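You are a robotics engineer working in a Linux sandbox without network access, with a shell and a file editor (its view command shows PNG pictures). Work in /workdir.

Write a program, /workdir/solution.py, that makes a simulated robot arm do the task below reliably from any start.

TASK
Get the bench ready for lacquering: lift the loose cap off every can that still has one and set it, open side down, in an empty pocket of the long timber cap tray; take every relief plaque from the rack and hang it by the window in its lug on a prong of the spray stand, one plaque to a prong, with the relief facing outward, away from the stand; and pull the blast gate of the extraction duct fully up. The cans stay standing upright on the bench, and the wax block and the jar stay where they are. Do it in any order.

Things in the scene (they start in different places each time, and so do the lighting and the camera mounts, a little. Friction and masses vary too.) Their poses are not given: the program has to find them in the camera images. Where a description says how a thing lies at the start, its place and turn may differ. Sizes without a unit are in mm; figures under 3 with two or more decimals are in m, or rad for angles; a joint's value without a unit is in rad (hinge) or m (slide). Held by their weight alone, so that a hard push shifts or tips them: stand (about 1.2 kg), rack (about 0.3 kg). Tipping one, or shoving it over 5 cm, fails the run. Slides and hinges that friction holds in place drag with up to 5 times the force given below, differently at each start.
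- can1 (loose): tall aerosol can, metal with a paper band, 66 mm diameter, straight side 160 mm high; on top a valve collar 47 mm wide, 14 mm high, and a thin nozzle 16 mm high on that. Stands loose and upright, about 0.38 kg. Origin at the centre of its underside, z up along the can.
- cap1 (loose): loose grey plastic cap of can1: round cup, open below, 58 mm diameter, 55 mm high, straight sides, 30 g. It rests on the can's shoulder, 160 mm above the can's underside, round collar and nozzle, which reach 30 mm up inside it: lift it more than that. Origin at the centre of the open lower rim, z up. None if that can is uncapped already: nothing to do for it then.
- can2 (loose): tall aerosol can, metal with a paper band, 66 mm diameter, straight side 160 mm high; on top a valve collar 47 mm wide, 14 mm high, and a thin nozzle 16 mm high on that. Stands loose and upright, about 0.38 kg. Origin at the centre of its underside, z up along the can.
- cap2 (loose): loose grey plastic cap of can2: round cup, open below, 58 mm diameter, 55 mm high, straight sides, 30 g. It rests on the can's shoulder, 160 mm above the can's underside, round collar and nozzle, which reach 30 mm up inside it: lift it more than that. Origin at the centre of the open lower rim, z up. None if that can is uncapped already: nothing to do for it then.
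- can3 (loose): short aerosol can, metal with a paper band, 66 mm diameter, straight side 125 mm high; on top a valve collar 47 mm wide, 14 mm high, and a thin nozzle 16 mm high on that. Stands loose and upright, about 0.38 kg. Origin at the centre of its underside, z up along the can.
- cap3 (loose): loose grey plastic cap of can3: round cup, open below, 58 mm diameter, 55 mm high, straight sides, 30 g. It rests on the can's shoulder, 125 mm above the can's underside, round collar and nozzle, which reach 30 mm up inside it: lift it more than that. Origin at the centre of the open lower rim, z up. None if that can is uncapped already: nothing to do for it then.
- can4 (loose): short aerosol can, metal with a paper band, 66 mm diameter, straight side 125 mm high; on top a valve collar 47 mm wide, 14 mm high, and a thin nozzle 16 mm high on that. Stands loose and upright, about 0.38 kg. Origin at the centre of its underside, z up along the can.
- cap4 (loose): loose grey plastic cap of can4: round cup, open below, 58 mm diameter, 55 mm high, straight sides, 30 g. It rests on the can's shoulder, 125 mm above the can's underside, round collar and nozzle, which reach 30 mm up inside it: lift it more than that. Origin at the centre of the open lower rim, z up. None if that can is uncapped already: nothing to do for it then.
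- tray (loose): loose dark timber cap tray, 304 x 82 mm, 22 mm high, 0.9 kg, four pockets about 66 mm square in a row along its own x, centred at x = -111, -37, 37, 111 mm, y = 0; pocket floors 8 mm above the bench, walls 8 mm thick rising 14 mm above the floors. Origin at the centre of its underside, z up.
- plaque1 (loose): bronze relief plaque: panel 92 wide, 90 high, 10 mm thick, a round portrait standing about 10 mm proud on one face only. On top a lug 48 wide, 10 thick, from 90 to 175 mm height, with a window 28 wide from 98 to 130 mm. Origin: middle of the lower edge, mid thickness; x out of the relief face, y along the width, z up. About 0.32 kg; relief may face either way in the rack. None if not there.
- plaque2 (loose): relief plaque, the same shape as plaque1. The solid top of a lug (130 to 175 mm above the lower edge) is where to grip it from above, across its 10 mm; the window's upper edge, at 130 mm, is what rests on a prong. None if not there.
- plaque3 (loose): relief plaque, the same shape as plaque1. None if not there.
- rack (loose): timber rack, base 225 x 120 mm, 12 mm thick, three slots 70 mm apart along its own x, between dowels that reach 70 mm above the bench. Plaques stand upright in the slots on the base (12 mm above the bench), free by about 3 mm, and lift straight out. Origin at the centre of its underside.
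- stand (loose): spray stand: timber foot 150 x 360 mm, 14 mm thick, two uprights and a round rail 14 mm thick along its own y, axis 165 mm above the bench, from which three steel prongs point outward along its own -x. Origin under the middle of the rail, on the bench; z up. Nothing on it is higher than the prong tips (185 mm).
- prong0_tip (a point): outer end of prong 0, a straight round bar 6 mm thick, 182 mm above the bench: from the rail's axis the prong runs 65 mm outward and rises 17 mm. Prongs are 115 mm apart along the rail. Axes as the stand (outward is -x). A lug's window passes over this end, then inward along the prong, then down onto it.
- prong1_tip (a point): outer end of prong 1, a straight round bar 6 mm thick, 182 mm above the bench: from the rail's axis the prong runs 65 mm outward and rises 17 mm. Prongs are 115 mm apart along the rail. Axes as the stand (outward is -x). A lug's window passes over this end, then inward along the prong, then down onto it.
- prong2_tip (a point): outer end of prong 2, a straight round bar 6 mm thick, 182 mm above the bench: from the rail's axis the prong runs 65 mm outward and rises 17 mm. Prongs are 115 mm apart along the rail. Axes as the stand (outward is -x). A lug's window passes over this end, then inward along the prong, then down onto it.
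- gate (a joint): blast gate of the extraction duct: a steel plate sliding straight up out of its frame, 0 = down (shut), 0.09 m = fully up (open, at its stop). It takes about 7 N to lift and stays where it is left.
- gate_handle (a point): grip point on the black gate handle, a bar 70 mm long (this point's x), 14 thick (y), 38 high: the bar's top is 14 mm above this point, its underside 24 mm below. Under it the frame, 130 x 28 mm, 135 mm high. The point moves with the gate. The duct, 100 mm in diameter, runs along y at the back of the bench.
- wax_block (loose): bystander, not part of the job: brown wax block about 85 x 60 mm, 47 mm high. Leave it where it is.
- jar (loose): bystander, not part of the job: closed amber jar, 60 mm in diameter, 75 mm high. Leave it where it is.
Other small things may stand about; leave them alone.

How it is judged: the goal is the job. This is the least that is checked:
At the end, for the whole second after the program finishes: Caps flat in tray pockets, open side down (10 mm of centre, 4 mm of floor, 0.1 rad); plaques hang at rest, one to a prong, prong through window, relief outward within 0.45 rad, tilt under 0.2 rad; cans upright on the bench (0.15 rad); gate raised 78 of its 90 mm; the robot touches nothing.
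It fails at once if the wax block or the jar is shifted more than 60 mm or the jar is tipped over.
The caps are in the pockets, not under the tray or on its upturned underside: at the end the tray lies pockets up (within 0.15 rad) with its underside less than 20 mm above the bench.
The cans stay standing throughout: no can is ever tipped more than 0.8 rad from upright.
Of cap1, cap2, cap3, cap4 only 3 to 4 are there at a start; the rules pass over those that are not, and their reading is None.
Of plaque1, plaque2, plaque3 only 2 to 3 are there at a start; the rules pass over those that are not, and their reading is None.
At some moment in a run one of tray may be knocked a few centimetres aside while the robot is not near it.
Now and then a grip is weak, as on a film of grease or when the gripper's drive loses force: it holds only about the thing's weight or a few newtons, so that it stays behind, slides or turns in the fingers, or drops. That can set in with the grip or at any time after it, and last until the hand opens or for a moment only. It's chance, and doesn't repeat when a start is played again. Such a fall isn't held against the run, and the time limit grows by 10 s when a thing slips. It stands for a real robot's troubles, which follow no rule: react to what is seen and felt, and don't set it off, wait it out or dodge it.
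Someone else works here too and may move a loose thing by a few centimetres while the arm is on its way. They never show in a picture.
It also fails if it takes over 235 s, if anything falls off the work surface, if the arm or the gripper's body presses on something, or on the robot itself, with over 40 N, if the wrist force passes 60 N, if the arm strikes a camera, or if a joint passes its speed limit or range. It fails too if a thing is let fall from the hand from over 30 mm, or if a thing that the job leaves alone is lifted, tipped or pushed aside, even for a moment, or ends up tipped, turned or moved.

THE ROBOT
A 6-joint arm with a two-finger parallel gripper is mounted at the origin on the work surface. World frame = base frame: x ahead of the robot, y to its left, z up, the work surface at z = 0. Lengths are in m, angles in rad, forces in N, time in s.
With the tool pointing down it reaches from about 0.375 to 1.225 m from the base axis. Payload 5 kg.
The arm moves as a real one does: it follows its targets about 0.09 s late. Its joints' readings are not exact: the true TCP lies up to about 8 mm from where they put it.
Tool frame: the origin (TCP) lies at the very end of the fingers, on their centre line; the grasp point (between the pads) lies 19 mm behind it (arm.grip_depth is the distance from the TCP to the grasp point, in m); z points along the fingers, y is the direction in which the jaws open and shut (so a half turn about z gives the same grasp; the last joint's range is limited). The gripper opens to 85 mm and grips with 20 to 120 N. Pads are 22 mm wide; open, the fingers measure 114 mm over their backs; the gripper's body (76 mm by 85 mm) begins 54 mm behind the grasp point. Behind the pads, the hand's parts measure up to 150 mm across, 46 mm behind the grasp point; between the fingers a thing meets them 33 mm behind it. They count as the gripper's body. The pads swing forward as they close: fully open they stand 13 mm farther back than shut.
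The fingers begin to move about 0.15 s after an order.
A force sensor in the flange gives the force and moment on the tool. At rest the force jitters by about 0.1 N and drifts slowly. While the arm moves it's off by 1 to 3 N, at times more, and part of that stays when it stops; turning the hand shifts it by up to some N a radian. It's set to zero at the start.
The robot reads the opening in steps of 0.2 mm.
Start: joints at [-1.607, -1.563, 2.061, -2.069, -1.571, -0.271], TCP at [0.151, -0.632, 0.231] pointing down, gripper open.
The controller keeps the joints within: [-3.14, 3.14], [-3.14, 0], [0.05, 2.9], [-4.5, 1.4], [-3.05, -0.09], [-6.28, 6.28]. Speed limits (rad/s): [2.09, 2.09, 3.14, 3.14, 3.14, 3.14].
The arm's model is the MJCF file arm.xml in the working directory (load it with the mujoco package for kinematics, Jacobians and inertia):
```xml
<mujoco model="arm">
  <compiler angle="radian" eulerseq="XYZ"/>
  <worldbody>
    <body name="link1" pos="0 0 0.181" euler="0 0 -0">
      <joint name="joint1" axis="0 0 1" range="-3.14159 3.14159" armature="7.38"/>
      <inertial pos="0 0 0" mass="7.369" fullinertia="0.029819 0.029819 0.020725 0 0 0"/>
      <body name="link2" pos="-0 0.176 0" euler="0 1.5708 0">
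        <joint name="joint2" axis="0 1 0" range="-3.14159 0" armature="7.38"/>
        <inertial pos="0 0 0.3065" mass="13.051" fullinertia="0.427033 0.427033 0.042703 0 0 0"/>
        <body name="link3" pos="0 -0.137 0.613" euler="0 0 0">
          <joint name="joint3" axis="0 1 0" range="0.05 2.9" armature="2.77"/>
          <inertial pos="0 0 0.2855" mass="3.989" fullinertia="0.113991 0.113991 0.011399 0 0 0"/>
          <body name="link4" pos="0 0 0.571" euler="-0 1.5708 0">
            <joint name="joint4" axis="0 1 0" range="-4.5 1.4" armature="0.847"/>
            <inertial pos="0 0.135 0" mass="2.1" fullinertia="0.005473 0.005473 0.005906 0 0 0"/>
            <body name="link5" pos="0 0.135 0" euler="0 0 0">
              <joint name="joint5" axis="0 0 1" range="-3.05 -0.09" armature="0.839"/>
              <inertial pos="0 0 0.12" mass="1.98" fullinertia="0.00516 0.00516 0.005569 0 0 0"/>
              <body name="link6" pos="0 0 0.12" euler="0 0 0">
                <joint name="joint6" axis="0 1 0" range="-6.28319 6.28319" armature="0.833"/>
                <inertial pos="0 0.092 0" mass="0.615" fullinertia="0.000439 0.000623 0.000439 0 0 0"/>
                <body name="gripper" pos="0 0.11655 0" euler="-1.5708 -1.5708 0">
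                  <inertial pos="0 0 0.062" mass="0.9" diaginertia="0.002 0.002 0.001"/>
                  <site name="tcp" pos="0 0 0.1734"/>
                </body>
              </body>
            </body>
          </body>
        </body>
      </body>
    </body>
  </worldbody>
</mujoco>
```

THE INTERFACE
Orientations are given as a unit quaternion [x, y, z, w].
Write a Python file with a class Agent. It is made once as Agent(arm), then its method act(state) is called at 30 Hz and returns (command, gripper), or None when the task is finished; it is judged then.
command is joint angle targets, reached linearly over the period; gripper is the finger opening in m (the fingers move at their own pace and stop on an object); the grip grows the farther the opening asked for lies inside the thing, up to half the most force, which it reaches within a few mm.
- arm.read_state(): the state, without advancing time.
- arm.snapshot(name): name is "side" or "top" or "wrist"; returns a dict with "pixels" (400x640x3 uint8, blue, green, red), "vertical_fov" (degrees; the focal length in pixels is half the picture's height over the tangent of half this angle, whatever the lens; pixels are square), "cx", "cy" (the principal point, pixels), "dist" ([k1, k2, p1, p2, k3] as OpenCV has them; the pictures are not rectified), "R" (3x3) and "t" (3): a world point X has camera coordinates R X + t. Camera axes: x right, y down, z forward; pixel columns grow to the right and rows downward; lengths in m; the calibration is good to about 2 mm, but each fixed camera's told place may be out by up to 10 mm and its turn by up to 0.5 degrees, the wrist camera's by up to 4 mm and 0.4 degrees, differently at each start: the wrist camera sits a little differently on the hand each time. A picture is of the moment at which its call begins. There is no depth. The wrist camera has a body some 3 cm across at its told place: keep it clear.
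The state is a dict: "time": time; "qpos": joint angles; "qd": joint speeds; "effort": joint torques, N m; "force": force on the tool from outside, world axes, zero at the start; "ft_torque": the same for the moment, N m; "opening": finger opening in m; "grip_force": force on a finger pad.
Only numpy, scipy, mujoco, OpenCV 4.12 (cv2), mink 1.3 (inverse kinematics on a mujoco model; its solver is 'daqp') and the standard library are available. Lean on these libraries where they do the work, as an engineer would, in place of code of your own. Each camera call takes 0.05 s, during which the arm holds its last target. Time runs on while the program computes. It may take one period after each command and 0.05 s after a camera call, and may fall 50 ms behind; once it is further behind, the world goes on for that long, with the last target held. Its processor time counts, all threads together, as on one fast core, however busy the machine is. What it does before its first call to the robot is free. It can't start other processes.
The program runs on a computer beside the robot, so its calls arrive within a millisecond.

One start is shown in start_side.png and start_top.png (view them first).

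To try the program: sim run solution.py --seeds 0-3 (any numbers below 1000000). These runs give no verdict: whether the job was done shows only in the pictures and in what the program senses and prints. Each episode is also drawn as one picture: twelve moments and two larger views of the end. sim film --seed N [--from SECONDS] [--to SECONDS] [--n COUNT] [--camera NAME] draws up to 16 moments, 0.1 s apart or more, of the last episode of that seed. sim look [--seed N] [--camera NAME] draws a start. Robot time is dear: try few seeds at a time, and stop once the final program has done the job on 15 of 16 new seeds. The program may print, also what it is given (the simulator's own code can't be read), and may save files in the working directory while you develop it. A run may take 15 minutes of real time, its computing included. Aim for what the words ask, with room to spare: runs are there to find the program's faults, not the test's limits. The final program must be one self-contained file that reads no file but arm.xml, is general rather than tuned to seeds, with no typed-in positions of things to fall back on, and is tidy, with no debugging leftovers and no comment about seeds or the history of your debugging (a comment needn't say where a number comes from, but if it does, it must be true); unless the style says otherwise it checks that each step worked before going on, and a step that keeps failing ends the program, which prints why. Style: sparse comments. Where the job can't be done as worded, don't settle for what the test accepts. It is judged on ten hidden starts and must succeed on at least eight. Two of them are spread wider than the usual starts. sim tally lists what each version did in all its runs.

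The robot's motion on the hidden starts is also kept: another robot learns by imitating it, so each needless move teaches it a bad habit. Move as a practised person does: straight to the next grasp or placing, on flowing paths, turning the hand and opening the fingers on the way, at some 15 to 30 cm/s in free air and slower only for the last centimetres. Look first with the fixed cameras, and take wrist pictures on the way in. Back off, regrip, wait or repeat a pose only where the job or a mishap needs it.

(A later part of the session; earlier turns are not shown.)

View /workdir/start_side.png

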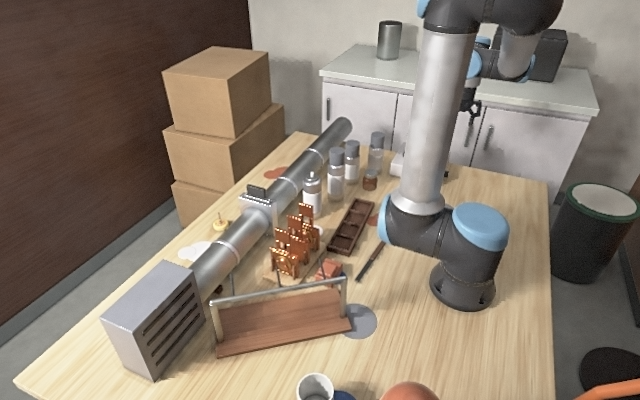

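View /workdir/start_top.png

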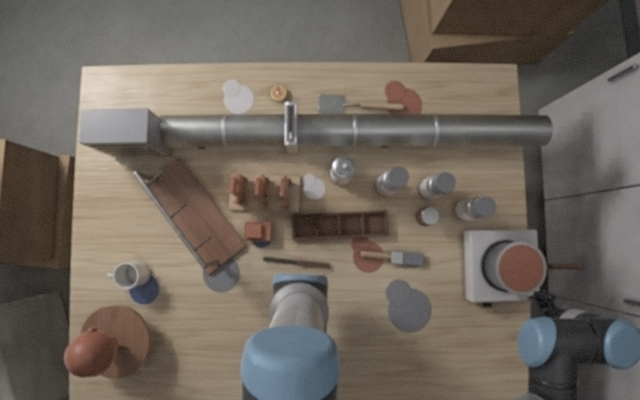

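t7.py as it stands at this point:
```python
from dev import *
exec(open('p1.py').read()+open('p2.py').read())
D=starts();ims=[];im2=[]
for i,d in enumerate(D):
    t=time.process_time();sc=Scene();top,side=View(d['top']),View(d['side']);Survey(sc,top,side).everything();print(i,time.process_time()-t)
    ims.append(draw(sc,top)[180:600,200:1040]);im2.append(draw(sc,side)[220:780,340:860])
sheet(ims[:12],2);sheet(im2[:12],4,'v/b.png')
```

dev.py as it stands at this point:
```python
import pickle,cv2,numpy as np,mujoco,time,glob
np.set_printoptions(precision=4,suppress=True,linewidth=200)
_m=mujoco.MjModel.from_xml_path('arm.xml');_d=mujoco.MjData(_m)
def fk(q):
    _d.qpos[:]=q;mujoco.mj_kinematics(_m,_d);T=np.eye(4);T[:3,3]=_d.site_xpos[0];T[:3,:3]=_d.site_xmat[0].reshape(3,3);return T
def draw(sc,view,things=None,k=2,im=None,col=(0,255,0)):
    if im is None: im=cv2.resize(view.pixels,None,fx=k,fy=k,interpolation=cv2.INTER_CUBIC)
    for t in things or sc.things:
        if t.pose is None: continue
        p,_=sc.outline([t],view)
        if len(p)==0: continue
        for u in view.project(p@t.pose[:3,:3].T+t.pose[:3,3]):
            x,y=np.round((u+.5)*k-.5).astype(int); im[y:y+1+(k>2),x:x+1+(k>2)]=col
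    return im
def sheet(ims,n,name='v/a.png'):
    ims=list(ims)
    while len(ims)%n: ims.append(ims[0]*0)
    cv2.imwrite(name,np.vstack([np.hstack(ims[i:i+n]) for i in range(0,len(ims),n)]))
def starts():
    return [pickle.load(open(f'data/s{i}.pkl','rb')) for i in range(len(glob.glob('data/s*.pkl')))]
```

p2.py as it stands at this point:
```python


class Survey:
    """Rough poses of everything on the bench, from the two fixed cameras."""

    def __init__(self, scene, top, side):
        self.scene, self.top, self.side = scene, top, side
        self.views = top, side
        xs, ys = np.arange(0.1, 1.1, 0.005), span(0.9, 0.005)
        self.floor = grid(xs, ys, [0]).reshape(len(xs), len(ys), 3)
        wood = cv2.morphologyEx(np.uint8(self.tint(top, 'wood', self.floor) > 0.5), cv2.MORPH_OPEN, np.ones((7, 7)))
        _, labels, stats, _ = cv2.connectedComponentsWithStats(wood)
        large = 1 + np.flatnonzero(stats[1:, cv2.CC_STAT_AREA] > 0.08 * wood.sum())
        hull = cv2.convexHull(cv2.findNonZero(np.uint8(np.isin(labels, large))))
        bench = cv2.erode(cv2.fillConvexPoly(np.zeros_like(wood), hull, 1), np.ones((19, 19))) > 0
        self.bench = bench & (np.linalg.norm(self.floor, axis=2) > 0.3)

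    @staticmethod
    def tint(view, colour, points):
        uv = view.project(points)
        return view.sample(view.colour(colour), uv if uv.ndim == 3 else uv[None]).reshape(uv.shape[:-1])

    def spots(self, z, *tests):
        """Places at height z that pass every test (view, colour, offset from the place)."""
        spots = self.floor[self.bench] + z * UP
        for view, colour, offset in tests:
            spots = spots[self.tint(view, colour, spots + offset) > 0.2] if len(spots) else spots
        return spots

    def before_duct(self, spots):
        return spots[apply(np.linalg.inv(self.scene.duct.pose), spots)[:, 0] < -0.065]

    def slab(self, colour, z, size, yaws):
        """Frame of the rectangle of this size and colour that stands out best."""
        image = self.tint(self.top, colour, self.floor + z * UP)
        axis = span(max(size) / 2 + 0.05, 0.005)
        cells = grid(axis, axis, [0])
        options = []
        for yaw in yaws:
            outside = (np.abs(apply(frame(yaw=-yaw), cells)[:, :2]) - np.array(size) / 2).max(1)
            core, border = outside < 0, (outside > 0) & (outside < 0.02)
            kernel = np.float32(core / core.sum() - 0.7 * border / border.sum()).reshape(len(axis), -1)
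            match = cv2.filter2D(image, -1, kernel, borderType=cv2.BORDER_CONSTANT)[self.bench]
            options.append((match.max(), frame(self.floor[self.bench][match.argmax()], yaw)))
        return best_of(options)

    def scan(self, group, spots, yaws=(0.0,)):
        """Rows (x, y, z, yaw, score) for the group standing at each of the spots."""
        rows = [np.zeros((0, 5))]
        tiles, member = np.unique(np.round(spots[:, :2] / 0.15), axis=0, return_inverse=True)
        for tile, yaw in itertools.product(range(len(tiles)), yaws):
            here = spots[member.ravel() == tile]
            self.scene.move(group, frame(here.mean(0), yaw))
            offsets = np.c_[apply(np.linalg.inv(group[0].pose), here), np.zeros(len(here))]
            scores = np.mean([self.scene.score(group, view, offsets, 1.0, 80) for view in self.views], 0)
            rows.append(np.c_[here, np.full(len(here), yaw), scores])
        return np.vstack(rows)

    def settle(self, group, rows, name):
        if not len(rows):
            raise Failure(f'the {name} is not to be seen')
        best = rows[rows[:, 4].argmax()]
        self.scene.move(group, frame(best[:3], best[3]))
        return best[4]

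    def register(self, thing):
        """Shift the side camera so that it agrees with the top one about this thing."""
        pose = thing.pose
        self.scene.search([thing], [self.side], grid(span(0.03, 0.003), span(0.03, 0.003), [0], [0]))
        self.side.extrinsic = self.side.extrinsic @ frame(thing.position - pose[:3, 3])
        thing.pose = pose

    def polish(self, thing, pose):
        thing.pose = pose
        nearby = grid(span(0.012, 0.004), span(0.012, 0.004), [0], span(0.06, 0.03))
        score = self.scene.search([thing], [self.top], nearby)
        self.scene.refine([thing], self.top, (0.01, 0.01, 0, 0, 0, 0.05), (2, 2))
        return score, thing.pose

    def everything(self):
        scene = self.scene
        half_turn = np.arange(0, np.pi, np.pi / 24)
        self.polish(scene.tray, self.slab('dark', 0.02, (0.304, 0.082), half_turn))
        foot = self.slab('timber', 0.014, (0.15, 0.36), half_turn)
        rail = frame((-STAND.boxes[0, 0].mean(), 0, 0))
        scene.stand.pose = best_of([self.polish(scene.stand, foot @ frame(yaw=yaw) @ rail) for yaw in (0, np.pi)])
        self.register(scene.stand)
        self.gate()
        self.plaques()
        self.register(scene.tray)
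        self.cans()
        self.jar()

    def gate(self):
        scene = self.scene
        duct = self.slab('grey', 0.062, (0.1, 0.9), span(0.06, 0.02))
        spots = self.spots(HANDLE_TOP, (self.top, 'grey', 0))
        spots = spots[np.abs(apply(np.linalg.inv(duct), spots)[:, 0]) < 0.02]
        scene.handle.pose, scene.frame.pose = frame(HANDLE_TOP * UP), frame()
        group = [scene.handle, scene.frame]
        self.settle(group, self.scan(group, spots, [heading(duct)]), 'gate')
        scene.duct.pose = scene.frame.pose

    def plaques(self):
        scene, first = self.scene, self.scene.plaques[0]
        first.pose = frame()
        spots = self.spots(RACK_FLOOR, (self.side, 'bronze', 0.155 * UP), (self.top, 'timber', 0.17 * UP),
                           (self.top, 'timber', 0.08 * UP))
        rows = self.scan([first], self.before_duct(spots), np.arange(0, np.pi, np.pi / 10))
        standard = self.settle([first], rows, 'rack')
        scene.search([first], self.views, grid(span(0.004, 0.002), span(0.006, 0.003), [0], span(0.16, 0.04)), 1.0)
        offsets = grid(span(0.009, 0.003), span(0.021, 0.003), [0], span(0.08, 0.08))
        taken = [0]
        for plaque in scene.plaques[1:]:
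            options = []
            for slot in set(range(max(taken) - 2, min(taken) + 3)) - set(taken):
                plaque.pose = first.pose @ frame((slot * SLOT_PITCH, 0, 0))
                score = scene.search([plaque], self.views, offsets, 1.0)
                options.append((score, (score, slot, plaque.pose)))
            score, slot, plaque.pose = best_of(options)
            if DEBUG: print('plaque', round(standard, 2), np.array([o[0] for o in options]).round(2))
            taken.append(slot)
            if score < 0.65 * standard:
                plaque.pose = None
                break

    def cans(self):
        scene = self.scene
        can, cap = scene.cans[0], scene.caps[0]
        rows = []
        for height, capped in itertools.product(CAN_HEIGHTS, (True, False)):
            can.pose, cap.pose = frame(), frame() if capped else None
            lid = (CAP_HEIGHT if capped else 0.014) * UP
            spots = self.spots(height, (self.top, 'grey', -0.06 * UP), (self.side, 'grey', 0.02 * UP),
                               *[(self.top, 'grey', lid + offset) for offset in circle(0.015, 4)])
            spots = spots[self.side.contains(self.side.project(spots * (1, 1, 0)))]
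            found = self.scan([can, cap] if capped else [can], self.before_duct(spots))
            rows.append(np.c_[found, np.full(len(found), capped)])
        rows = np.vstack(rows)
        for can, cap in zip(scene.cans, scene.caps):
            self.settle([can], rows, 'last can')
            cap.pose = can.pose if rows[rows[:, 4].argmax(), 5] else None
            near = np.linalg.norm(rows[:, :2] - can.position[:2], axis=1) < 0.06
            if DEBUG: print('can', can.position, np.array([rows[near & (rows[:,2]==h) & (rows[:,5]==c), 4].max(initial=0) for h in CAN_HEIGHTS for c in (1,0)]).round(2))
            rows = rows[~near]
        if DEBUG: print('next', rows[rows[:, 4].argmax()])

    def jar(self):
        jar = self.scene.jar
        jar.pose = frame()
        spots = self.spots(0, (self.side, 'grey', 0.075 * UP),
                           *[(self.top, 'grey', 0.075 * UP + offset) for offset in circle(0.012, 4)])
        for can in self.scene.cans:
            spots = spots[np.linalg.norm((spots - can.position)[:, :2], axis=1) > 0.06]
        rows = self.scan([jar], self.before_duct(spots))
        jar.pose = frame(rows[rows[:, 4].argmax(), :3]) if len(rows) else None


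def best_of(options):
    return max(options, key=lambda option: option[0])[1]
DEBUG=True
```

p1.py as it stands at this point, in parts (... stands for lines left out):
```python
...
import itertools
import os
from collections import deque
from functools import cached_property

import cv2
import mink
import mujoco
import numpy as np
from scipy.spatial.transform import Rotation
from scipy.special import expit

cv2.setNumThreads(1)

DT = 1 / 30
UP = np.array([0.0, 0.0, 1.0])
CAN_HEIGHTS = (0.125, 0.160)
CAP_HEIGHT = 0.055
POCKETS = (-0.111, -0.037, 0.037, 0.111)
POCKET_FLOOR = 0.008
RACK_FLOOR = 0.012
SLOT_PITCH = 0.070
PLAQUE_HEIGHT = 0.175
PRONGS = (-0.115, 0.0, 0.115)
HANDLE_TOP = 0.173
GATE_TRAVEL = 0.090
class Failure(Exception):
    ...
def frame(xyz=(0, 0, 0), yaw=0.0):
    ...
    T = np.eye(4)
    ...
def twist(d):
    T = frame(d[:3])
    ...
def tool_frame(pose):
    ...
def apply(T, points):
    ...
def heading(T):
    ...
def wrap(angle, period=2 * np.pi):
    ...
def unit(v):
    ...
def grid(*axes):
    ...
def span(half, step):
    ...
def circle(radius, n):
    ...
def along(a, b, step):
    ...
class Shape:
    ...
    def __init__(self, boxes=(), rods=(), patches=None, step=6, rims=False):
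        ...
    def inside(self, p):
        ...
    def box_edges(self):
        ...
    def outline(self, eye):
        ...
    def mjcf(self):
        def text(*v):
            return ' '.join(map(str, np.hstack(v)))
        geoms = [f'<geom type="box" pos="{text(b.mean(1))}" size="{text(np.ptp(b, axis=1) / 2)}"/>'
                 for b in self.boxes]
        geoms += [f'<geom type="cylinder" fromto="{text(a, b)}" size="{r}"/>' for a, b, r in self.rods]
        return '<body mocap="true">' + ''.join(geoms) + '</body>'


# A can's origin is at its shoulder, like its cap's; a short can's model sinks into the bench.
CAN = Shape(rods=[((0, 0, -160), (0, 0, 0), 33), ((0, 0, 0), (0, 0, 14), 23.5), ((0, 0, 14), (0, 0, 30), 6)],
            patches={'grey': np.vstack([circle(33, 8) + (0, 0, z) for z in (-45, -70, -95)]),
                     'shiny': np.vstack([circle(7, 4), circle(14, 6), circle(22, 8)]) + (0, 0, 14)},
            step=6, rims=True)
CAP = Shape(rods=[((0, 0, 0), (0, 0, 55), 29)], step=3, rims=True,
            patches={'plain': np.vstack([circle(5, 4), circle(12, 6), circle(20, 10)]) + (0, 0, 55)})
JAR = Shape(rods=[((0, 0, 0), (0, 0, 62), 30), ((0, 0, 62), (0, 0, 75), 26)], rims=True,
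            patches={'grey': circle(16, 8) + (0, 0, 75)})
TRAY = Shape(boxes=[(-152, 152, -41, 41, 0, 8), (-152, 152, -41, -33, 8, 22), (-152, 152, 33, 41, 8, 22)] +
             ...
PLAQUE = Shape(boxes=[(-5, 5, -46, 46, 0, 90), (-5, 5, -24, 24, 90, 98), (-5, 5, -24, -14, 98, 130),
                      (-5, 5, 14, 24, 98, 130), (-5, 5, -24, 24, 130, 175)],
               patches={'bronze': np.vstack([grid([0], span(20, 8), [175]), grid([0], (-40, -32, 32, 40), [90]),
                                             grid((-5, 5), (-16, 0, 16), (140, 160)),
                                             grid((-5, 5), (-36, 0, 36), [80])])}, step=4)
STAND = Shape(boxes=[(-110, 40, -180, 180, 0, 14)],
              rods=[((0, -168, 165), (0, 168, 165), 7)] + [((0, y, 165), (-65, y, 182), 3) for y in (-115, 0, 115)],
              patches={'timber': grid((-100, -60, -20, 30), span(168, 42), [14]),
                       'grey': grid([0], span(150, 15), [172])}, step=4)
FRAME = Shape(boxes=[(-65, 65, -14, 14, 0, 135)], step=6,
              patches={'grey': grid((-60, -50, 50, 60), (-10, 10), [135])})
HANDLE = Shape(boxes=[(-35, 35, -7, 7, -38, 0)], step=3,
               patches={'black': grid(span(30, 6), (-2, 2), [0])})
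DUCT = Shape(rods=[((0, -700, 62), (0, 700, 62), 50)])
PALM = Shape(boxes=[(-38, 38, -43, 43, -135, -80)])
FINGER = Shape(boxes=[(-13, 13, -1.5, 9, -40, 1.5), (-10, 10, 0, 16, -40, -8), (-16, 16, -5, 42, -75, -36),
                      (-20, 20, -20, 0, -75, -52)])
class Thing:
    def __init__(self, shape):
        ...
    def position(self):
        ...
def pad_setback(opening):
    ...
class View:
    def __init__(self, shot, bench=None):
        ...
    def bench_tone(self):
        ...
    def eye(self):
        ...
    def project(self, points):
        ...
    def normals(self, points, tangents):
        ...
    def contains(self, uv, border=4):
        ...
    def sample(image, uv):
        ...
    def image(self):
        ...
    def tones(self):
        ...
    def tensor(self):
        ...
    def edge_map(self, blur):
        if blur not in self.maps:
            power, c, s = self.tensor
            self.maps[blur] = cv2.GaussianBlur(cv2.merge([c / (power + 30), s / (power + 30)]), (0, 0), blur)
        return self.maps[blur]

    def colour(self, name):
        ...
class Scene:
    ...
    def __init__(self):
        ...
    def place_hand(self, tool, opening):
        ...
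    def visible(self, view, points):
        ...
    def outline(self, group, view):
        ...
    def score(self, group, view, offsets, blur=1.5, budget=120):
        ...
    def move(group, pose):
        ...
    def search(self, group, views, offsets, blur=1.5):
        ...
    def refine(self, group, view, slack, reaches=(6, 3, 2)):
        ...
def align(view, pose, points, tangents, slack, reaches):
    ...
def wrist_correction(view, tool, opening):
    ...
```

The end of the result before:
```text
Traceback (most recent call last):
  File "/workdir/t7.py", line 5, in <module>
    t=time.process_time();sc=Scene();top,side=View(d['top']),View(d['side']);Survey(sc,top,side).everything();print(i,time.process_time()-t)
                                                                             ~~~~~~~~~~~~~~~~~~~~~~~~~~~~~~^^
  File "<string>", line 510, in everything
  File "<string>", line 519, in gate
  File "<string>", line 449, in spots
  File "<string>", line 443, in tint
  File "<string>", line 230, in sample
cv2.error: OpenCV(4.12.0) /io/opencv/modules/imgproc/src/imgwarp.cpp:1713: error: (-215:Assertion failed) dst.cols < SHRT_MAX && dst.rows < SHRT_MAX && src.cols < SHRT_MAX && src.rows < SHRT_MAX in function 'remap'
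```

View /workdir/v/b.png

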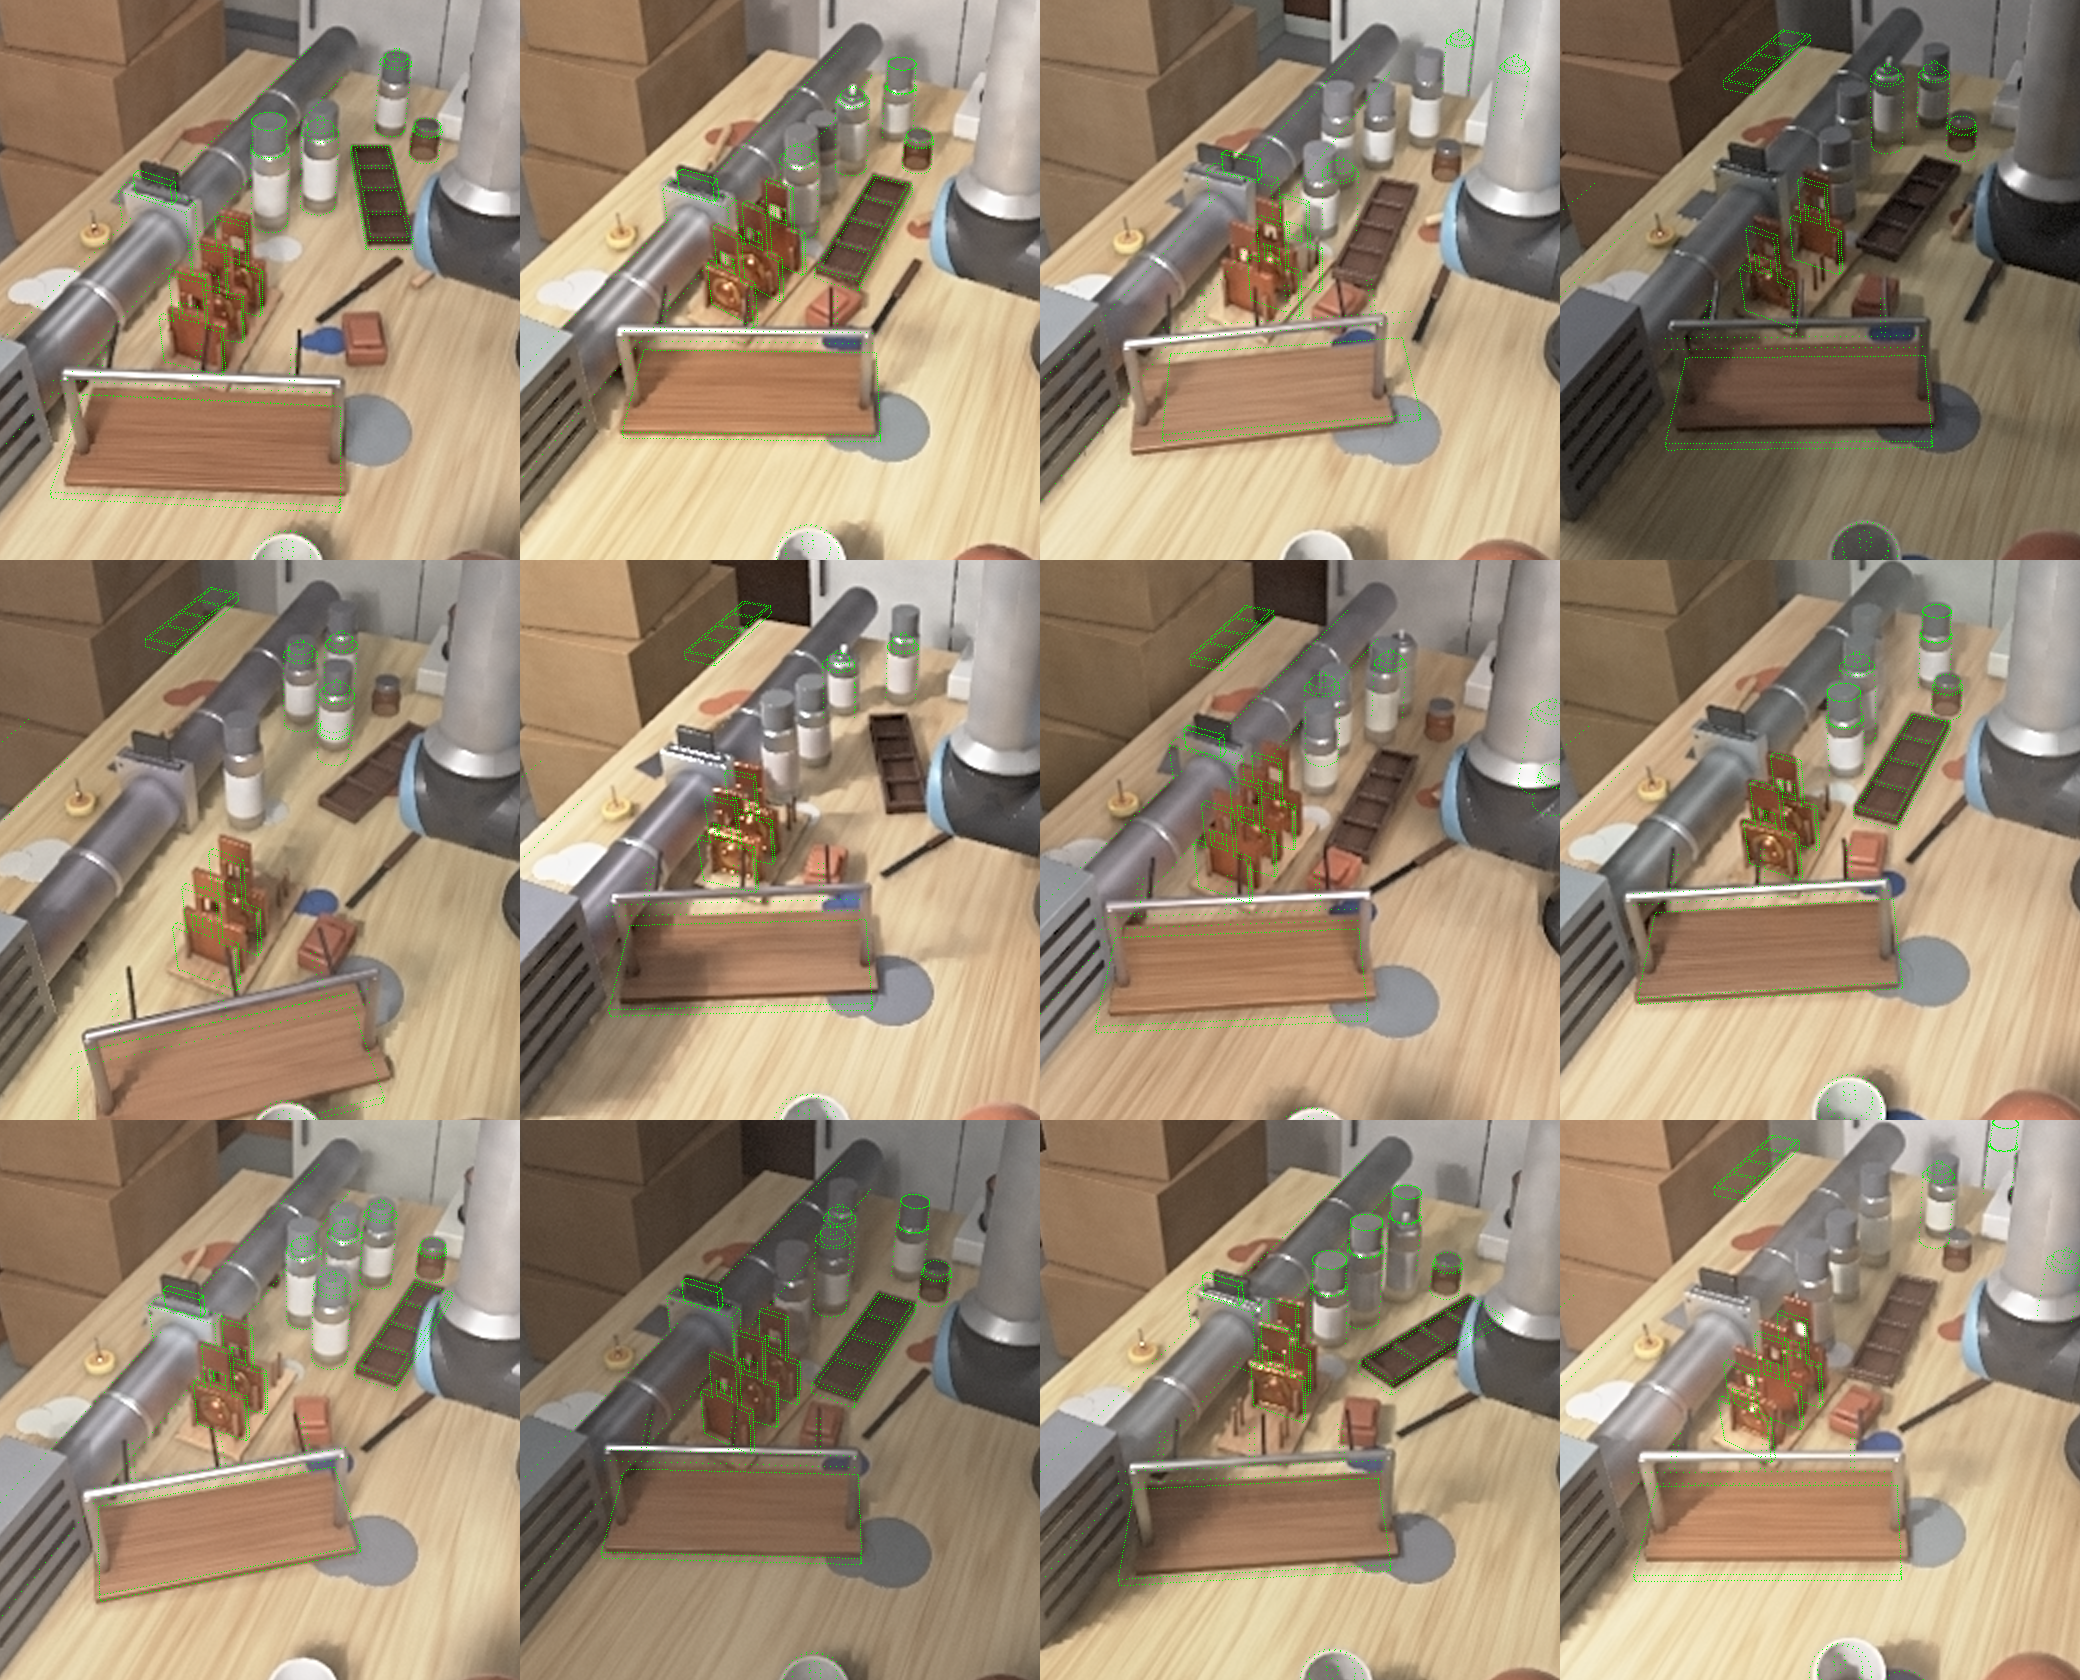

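```bash
cd /workdir; python - <<'E'
s=open('p2.py').read()
a=s.index("        uv = view.project(points)\n        return view.sample");b=s.index("    def spots")
s=s[:a]+"""        return map_coordinates(view.colour(colour), np.moveaxis(view.project(points), -1, 0)[::-1], order=1)

"""+s[b:]
s=s.replace("> 0.2] if len(spots) else spots","> 0.2]")
open('p2.py','w').write(s)
s=open('p1.py').read()
s=s.replace("from scipy.spatial","from scipy.ndimage import map_coordinates\nfrom scipy.spatial")
open('p1.py','w').write(s)
E
python t7.py
```

```text
plaque 0.7 [0.65 0.72 0.15 0.19]
plaque 0.7 [0.68]
can [ 0.48  -0.515  0.125] [0.72 0.55 0.64 0.6 ]
Traceback (most recent call last):
ValueError: not enough values to unpack (expected 2, got 0)

During handling of the above exception, another exception occurred:

Traceback (most recent call last):
  File "/workdir/t7.py", line 5, in <module>
    t=time.process_time();sc=Scene();top,side=View(d['top']),View(d['side']);Survey(sc,top,side).everything();print(i,time.process_time()-t)
                                                                             ~~~~~~~~~~~~~~~~~~~~~~~~~~~~~~^^
  File "<string>", line 513, in everything
  File "<string>", line 563, in cans
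  File "<string>", line 485, in settle
  File "<string>", line 357, in move
numpy.linalg.LinAlgError: 0-dimensional array given. Array must be at least two-dimensional
```

```bash
cd /workdir; python - <<'E'
s=open('p2.py').read()
s=s.replace("            self.settle([can], rows","            can.pose = frame()\n            self.settle([can], rows")
open('p2.py','w').write(s)
E
python t7.py
```

View /workdir/v/b.png

```text
plaque 0.7 [0.65 0.72 0.15 0.19]
plaque 0.7 [0.68]
can [ 0.48  -0.515  0.125] [0.72 0.55 0.64 0.6 ]
can [ 0.58 -0.12  0.16] [0.62 0.5  0.72 0.55]
can [ 0.52 -0.2   0.16] [0.67 0.56 0.7  0.57]
can [ 0.555 -0.28   0.16 ] [0.53 0.55 0.46 0.57]
next [ 0.195  -0.32    0.16    0.      0.5456  1.    ]
0 3.9443710270000003
plaque 0.66 [0.24 0.15 0.57 0.64]
plaque 0.66 [0.57]
can [ 0.505 -0.485  0.125] [0.65 0.47 0.53 0.45]
can [ 0.555 -0.33   0.16 ] [0.38 0.56 0.47 0.65]
can [ 0.56  -0.105  0.16 ] [0.56 0.43 0.63 0.45]
can [ 0.195 -0.32   0.16 ] [0.5  0.43 0.55 0.45]
next [ 0.57  -0.215  0.125  0.     0.542  1.   ]
1 3.2229088789999993
plaque 0.66 [0.69 0.3  0.02 0.12]
plaque 0.66 [0.3  0.02]
can [ 0.54  -0.125  0.125] [0.73 0.59 0.51 0.55]
can [ 0.465 -0.51   0.16 ] [0.7  0.6  0.71 0.58]
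can [ 0.525 -0.385  0.125] [0.69 0.57 0.53 0.56]
can [ 0.575 -0.29   0.16 ] [0.67 0.6  0.68 0.52]
next [ 0.185 -0.34   0.125  0.     0.547  1.   ]
2 3.490707617
plaque 0.73 [0.21 0.72 0.11 0.03]
plaque 0.73 [0.22]
can [ 0.56  -0.11   0.125] [0.7  0.51 0.43 0.47]
can [ 0.565 -0.395  0.16 ] [0.37 0.6  0.5  0.68]
can [ 0.57  -0.215  0.16 ] [0.46 0.43 0.66 0.49]
can [ 0.5   -0.49   0.125] [0.65 0.58 0.55 0.55]
next [ 0.17  -0.32   0.125  0.     0.514  1.   ]
3 2.834075114999999
plaque 0.69 [0.29 0.09 0.63 0.09]
plaque 0.69 [0.29 0.04]
can [ 0.54  -0.015  0.16 ] [0.71 0.58 0.74 0.61]
can [ 0.52  -0.455  0.125] [0.66 0.58 0.62 0.51]
can [ 0.57  -0.35   0.125] [0.65 0.57 0.6  0.58]
can [ 0.475 -0.285  0.125] [0.62 0.59 0.51 0.58]
next [ 0.175  -0.325   0.125   0.      0.5403  1.    ]
4 2.851931306999999
plaque 0.59 [0.29 0.1  0.62 0.11]
plaque 0.59 [0.29 0.09]
can [ 0.575 -0.41   0.125] [0.51 0.73 0.45 0.58]
can [ 0.47 -0.49  0.16] [0.57 0.57 0.7  0.56]
can [ 0.575 -0.09   0.16 ] [0.48 0.44 0.65 0.51]
can [ 0.56  -0.215  0.125] [0.61 0.5  0.5  0.47]
next [ 0.175  -0.33    0.125   0.      0.5534  1.    ]
5 2.4898946570000007
plaque 0.65 [0.57 0.63 0.07 0.1 ]
plaque 0.65 [0.59]
can [ 0.57  -0.265  0.125] [0.64 0.49 0.51 0.52]
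can [ 0.5   -0.345  0.16 ] [0.63 0.53 0.64 0.52]
can [ 0.545 -0.145  0.125] [0.64 0.52 0.56 0.52]
can [ 0.19 -0.33  0.16] [0.6  0.38 0.6  0.41]
next [ 0.505  -0.46    0.16    0.      0.5268  0.    ]
6 3.047146910000002
plaque 0.69 [0.28 0.03 0.6  0.1 ]
plaque 0.69 [0.28 0.07]
can [ 0.48  -0.465  0.125] [0.75 0.58 0.56 0.53]
can [ 0.55 -0.23  0.16] [0.65 0.56 0.68 0.52]
can [ 0.535 -0.125  0.125] [0.67 0.52 0.5  0.52]
can [ 0.58  -0.345  0.16 ] [0.56 0.37 0.59 0.37]
next [ 0.215  -0.29    0.16    0.      0.5646  1.    ]
7 2.5739936880000016
plaque 0.67 [0.2  0.15 0.66 0.09]
plaque 0.67 [0.2  0.05]
can [ 0.555 -0.215  0.16 ] [0.66 0.6  0.73 0.62]
can [ 0.465 -0.135  0.125] [0.73 0.59 0.58 0.6 ]
can [ 0.5   -0.295  0.16 ] [0.67 0.58 0.69 0.56]
can [ 0.465 -0.405  0.125] [0.67 0.56 0.59 0.59]
next [ 0.36   -0.485   0.16    0.      0.4351  1.    ]
8 2.6563640709999987
plaque 0.62 [ 0.54  0.63  0.06 -0.02]
plaque 0.62 [0.57]
can [ 0.45  -0.435  0.125] [0.67 0.51 0.56 0.51]
can [ 0.55  -0.265  0.125] [0.6  0.46 0.5  0.46]
can [ 0.575 -0.115  0.16 ] [0.54 0.42 0.58 0.4 ]
can [ 0.58 -0.37  0.16] [0.52 0.52 0.57 0.45]
next [ 0.175  -0.34    0.125   0.      0.5513  1.    ]
9 2.8950267890000028
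plaque 0.62 [0.29 0.22 0.6  0.02]
plaque 0.62 [ 0.29 -0.  ]
can [ 0.56  -0.13   0.125] [0.62 0.41 0.53 0.42]
can [ 0.53 -0.22  0.16] [0.49 0.43 0.62 0.46]
can [ 0.53  -0.42   0.125] [0.59 0.5  0.5  0.46]
can [ 0.495 -0.32   0.16 ] [0.39 0.54 0.44 0.57]
next [ 0.2    -0.31    0.16    0.      0.5372  1.    ]
10 3.169242636
plaque 0.66 [0.27 0.19 0.61 0.61]
plaque 0.66 [0.61]
can [ 0.46  -0.515  0.125] [0.67 0.52 0.51 0.51]
can [ 0.555 -0.36   0.16 ] [0.54 0.52 0.62 0.48]
can [ 0.57  -0.225  0.125] [0.56 0.42 0.44 0.41]
can [ 0.17  -0.34   0.125] [0.54 0.44 0.52 0.44]
next [ 0.555  -0.065   0.16    0.      0.5373  1.    ]
11 3.2239140239999955
```

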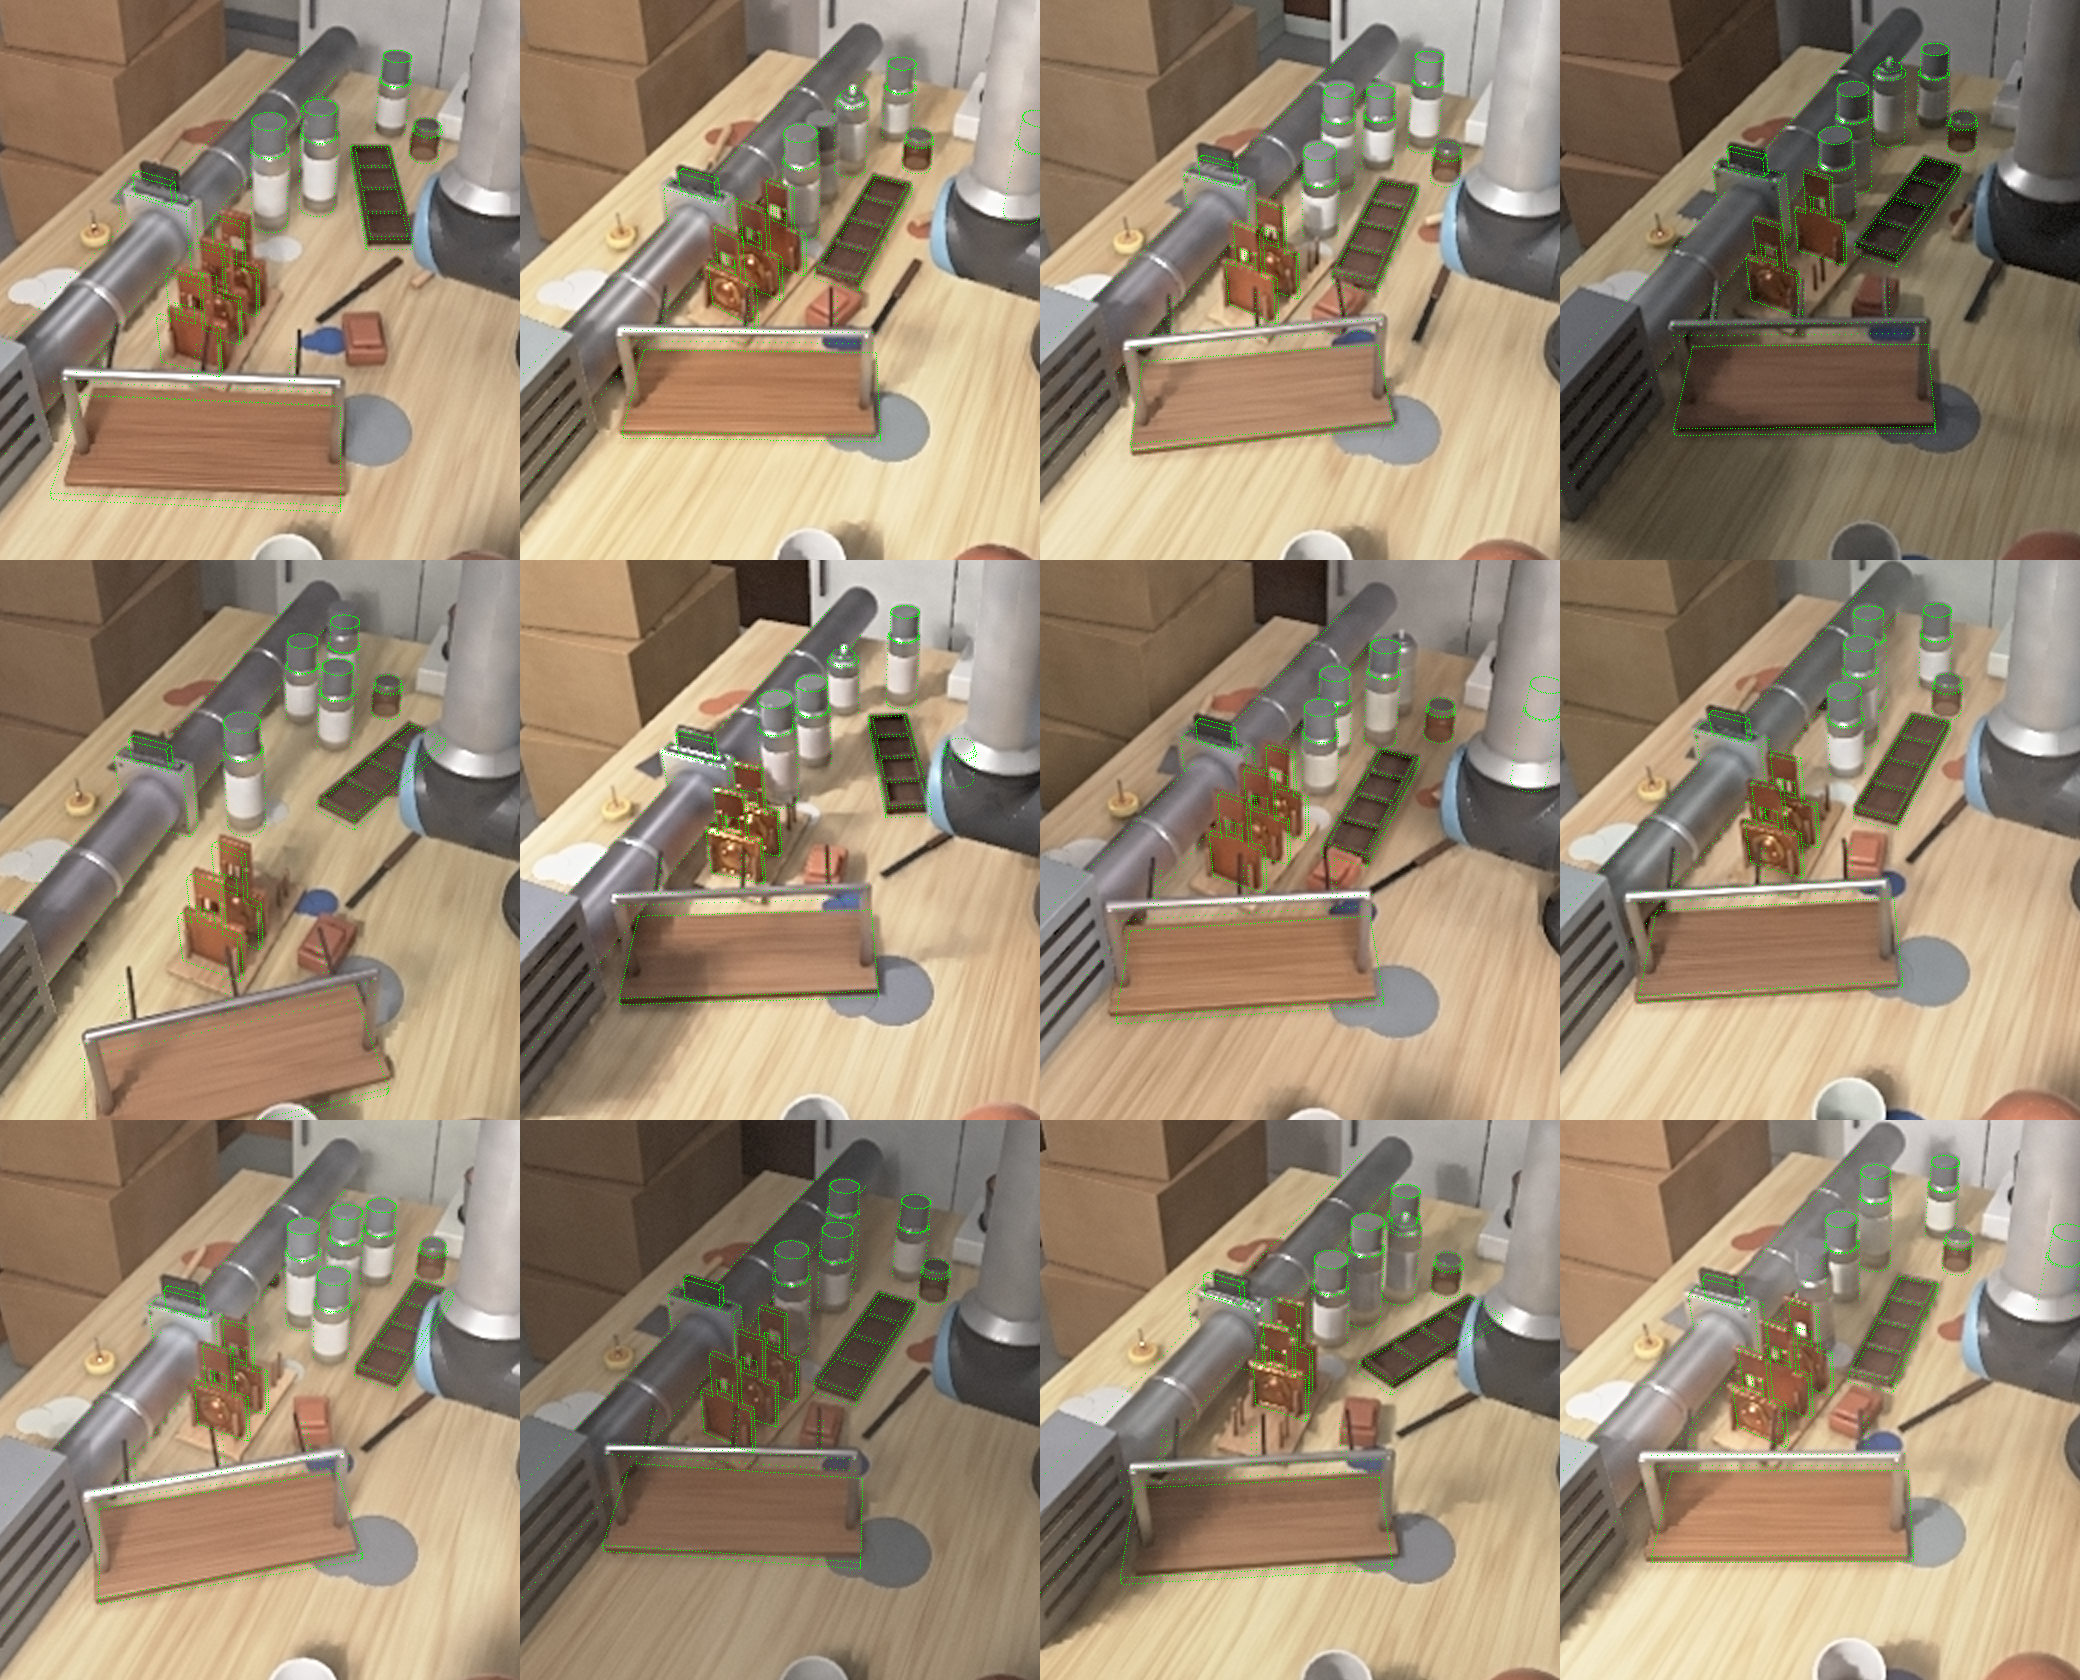

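```bash
cd /workdir; python - <<'E'
s=open('p1.py').read()
s=s.replace("""'shiny': np.vstack([circle(7, 4), circle(14, 6), circle(22, 8)]) + (0, 0, 14)},""","""'shiny': np.vstack([circle(r, 10) + (0, 0, z) for r, z in ((7, 14), (15, 14), (33, 0), (33, -25))])},""")
s=s.replace("c / (power + 30), s / (power + 30)","c / (power + 15), s / (power + 15)")
open('p1.py','w').write(s)
E
python t7.py | grep -v plaque; cat > t8.py <<'E'
from dev import *
exec(open('p1.py').read()+open('p2.py').read())
DEBUG=False
import cProfile
D=starts();d=D[1];sc=Scene();top,side=View(d['top']),View(d['side'])
cProfile.run('Survey(sc,top,side).everything()',sort='cumtime')
E
python t8.py | head -32
```

```text
can [ 0.58 -0.12  0.16] [0.66 0.56 0.78 0.62]
can [ 0.48  -0.515  0.125] [0.76 0.6  0.67 0.64]
can [ 0.52 -0.2   0.16] [0.7  0.62 0.73 0.63]
can [ 0.56  -0.285  0.125] [0.6  0.61 0.5  0.6 ]
next [ 0.215  -0.285   0.125   0.      0.4961  1.    ]
0 2.6711278529999998
can [ 0.505 -0.485  0.125] [0.68 0.51 0.58 0.51]
can [ 0.56  -0.105  0.16 ] [0.59 0.48 0.68 0.5 ]
can [ 0.555 -0.335  0.16 ] [0.47 0.57 0.54 0.67]
can [ 0.57  -0.215  0.125] [0.58 0.42 0.4  0.4 ]
next [ 0.195  -0.32    0.16    0.      0.5026  1.    ]
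1 2.539833905
can [ 0.54  -0.125  0.125] [0.79 0.64 0.58 0.6 ]
can [ 0.465 -0.515  0.16 ] [0.74 0.65 0.77 0.64]
can [ 0.525 -0.385  0.125] [0.74 0.63 0.59 0.62]
can [ 0.575 -0.29   0.16 ] [0.72 0.67 0.72 0.59]
next [ 0.185  -0.335   0.125   0.      0.4665  1.    ]
2 2.8665801040000005
can [ 0.56  -0.11   0.125] [0.77 0.57 0.53 0.52]
can [ 0.57  -0.215  0.16 ] [0.5  0.45 0.7  0.54]
can [ 0.565 -0.395  0.16 ] [0.46 0.61 0.57 0.69]
can [ 0.495 -0.485  0.125] [0.69 0.59 0.59 0.6 ]
next [ 0.34   -0.555   0.16    0.      0.4696  0.    ]
3 2.1447173920000004
can [ 0.54  -0.015  0.16 ] [0.69 0.59 0.75 0.64]
can [ 0.565 -0.345  0.125] [0.74 0.63 0.63 0.65]
can [ 0.52  -0.455  0.125] [0.72 0.65 0.69 0.59]
can [ 0.475 -0.29   0.125] [0.69 0.64 0.57 0.62]
next [ 0.17   -0.33    0.125   0.      0.4812  1.    ]
4 2.341443194
can [ 0.575 -0.41   0.125] [0.59 0.75 0.47 0.59]
can [ 0.47 -0.49  0.16] [0.59 0.6  0.74 0.61]
can [ 0.575 -0.09   0.16 ] [0.55 0.47 0.7  0.55]
can [ 0.565 -0.215  0.125] [0.67 0.53 0.56 0.52]
next [ 0.175  -0.33    0.125   0.      0.4953  1.    ]
5 2.100601964999999
can [ 0.545 -0.145  0.125] [0.73 0.61 0.61 0.58]
can [ 0.57  -0.27   0.125] [0.68 0.55 0.56 0.57]
can [ 0.5   -0.35   0.125] [0.68 0.62 0.66 0.59]
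can [ 0.175 -0.345  0.125] [0.52 0.4  0.5  0.43]
next [ 0.505  -0.46    0.16    0.      0.5146  0.    ]
6 1.810450294999999
can [ 0.48  -0.465  0.125] [0.78 0.63 0.6  0.58]
can [ 0.535 -0.125  0.125] [0.73 0.59 0.57 0.59]
can [ 0.55 -0.23  0.16] [0.66 0.59 0.71 0.59]
can [ 0.58  -0.345  0.16 ] [0.55 0.44 0.59 0.43]
next [ 0.215  -0.29    0.16    0.      0.5393  1.    ]
7 1.8752563550000012
can [ 0.55  -0.215  0.16 ] [0.72 0.64 0.79 0.7 ]
can [ 0.465 -0.135  0.125] [0.78 0.65 0.64 0.67]
can [ 0.5   -0.295  0.16 ] [0.73 0.65 0.77 0.63]
can [ 0.46  -0.4    0.125] [0.74 0.63 0.64 0.64]
next [ 0.36   -0.485   0.16    0.      0.3886  1.    ]
8 1.691665552
can [ 0.45  -0.435  0.125] [0.72 0.56 0.59 0.56]
can [ 0.55  -0.265  0.125] [0.67 0.52 0.58 0.54]
can [ 0.57  -0.115  0.16 ] [0.59 0.49 0.64 0.46]
can [ 0.585 -0.38   0.16 ] [0.56 0.58 0.63 0.51]
next [ 0.175  -0.34    0.125   0.      0.4742  1.    ]
9 1.6903083599999995
can [ 0.56  -0.125  0.125] [0.66 0.46 0.56 0.48]
can [ 0.53 -0.22  0.16] [0.51 0.44 0.66 0.49]
can [ 0.53  -0.42   0.125] [0.64 0.49 0.52 0.48]
can [ 0.495 -0.32   0.16 ] [0.44 0.55 0.48 0.58]
next [ 0.2   -0.31   0.16   0.     0.479  1.   ]
10 1.8375008360000002
can [ 0.46  -0.515  0.125] [0.73 0.58 0.59 0.58]
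can [ 0.555 -0.36   0.16 ] [0.58 0.57 0.67 0.55]
can [ 0.57  -0.225  0.125] [0.6  0.47 0.49 0.46]
can [ 0.555 -0.065  0.16 ] [0.47 0.44 0.58 0.44]
next [ 0.165  -0.34    0.125   0.      0.4878  1.    ]
11 2.6886630810000014
         483579 function calls (483575 primitive calls) in 2.378 seconds

   Ordered by: cumulative time

   ncalls  tottime  percall  cumtime  percall filename:lineno(function)
        1    0.000    0.000    2.378    2.378 {built-in method builtins.exec}
        1    0.000    0.000    2.377    2.377 <string>:1(<module>)
        1    0.000    0.000    2.356    2.356 <string>:502(everything)
      445    0.137    0.000    1.389    0.003 <string>:326(score)
        7    0.011    0.002    1.310    0.187 <string>:469(scan)
        3    0.080    0.027    0.794    0.265 <string>:455(slab)
        1    0.001    0.001    0.643    0.643 <string>:549(cans)
       55    0.638    0.012    0.638    0.012 {filter2D}
        1    0.000    0.000    0.580    0.580 <string>:526(plaques)
      451    0.026    0.000    0.500    0.001 <string>:313(outline)
     1143    0.093    0.000    0.451    0.000 <string>:297(visible)
     3440    0.239    0.000    0.416    0.000 <string>:211(project)
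        1    0.000    0.000    0.226    0.226 <string>:516(gate)
     7908    0.157    0.000    0.158    0.000 <string>:60(apply)
       11    0.000    0.000    0.147    0.013 <string>:361(search)
    26/22    0.000    0.000    0.146    0.007 {built-in method builtins.sum}
       28    0.000    0.000    0.146    0.005 <string>:362(<genexpr>)
      547    0.021    0.000    0.136    0.000 <string>:122(outline)
        1    0.001    0.001    0.134    0.134 <string>:571(jar)
    14451    0.064    0.000    0.107    0.000 <string>:41(frame)
       37    0.001    0.000    0.098    0.003 <string>:441(tint)
     8050    0.040    0.000    0.081    0.000 _linalg.py:2623(norm)
     1073    0.025    0.000    0.079    0.000 numeric.py:1556(cross)
     5203    0.023    0.000    0.076    0.000 <string>:72(unit)
        7    0.020    0.003    0.074    0.011 <string>:445(spots)
        3    0.000    0.000    0.073    0.024 <string>:495(polish)
     1143    0.070    0.000    0.070    0.000 {built-in method mujoco._functions.mj_multiRay}
```

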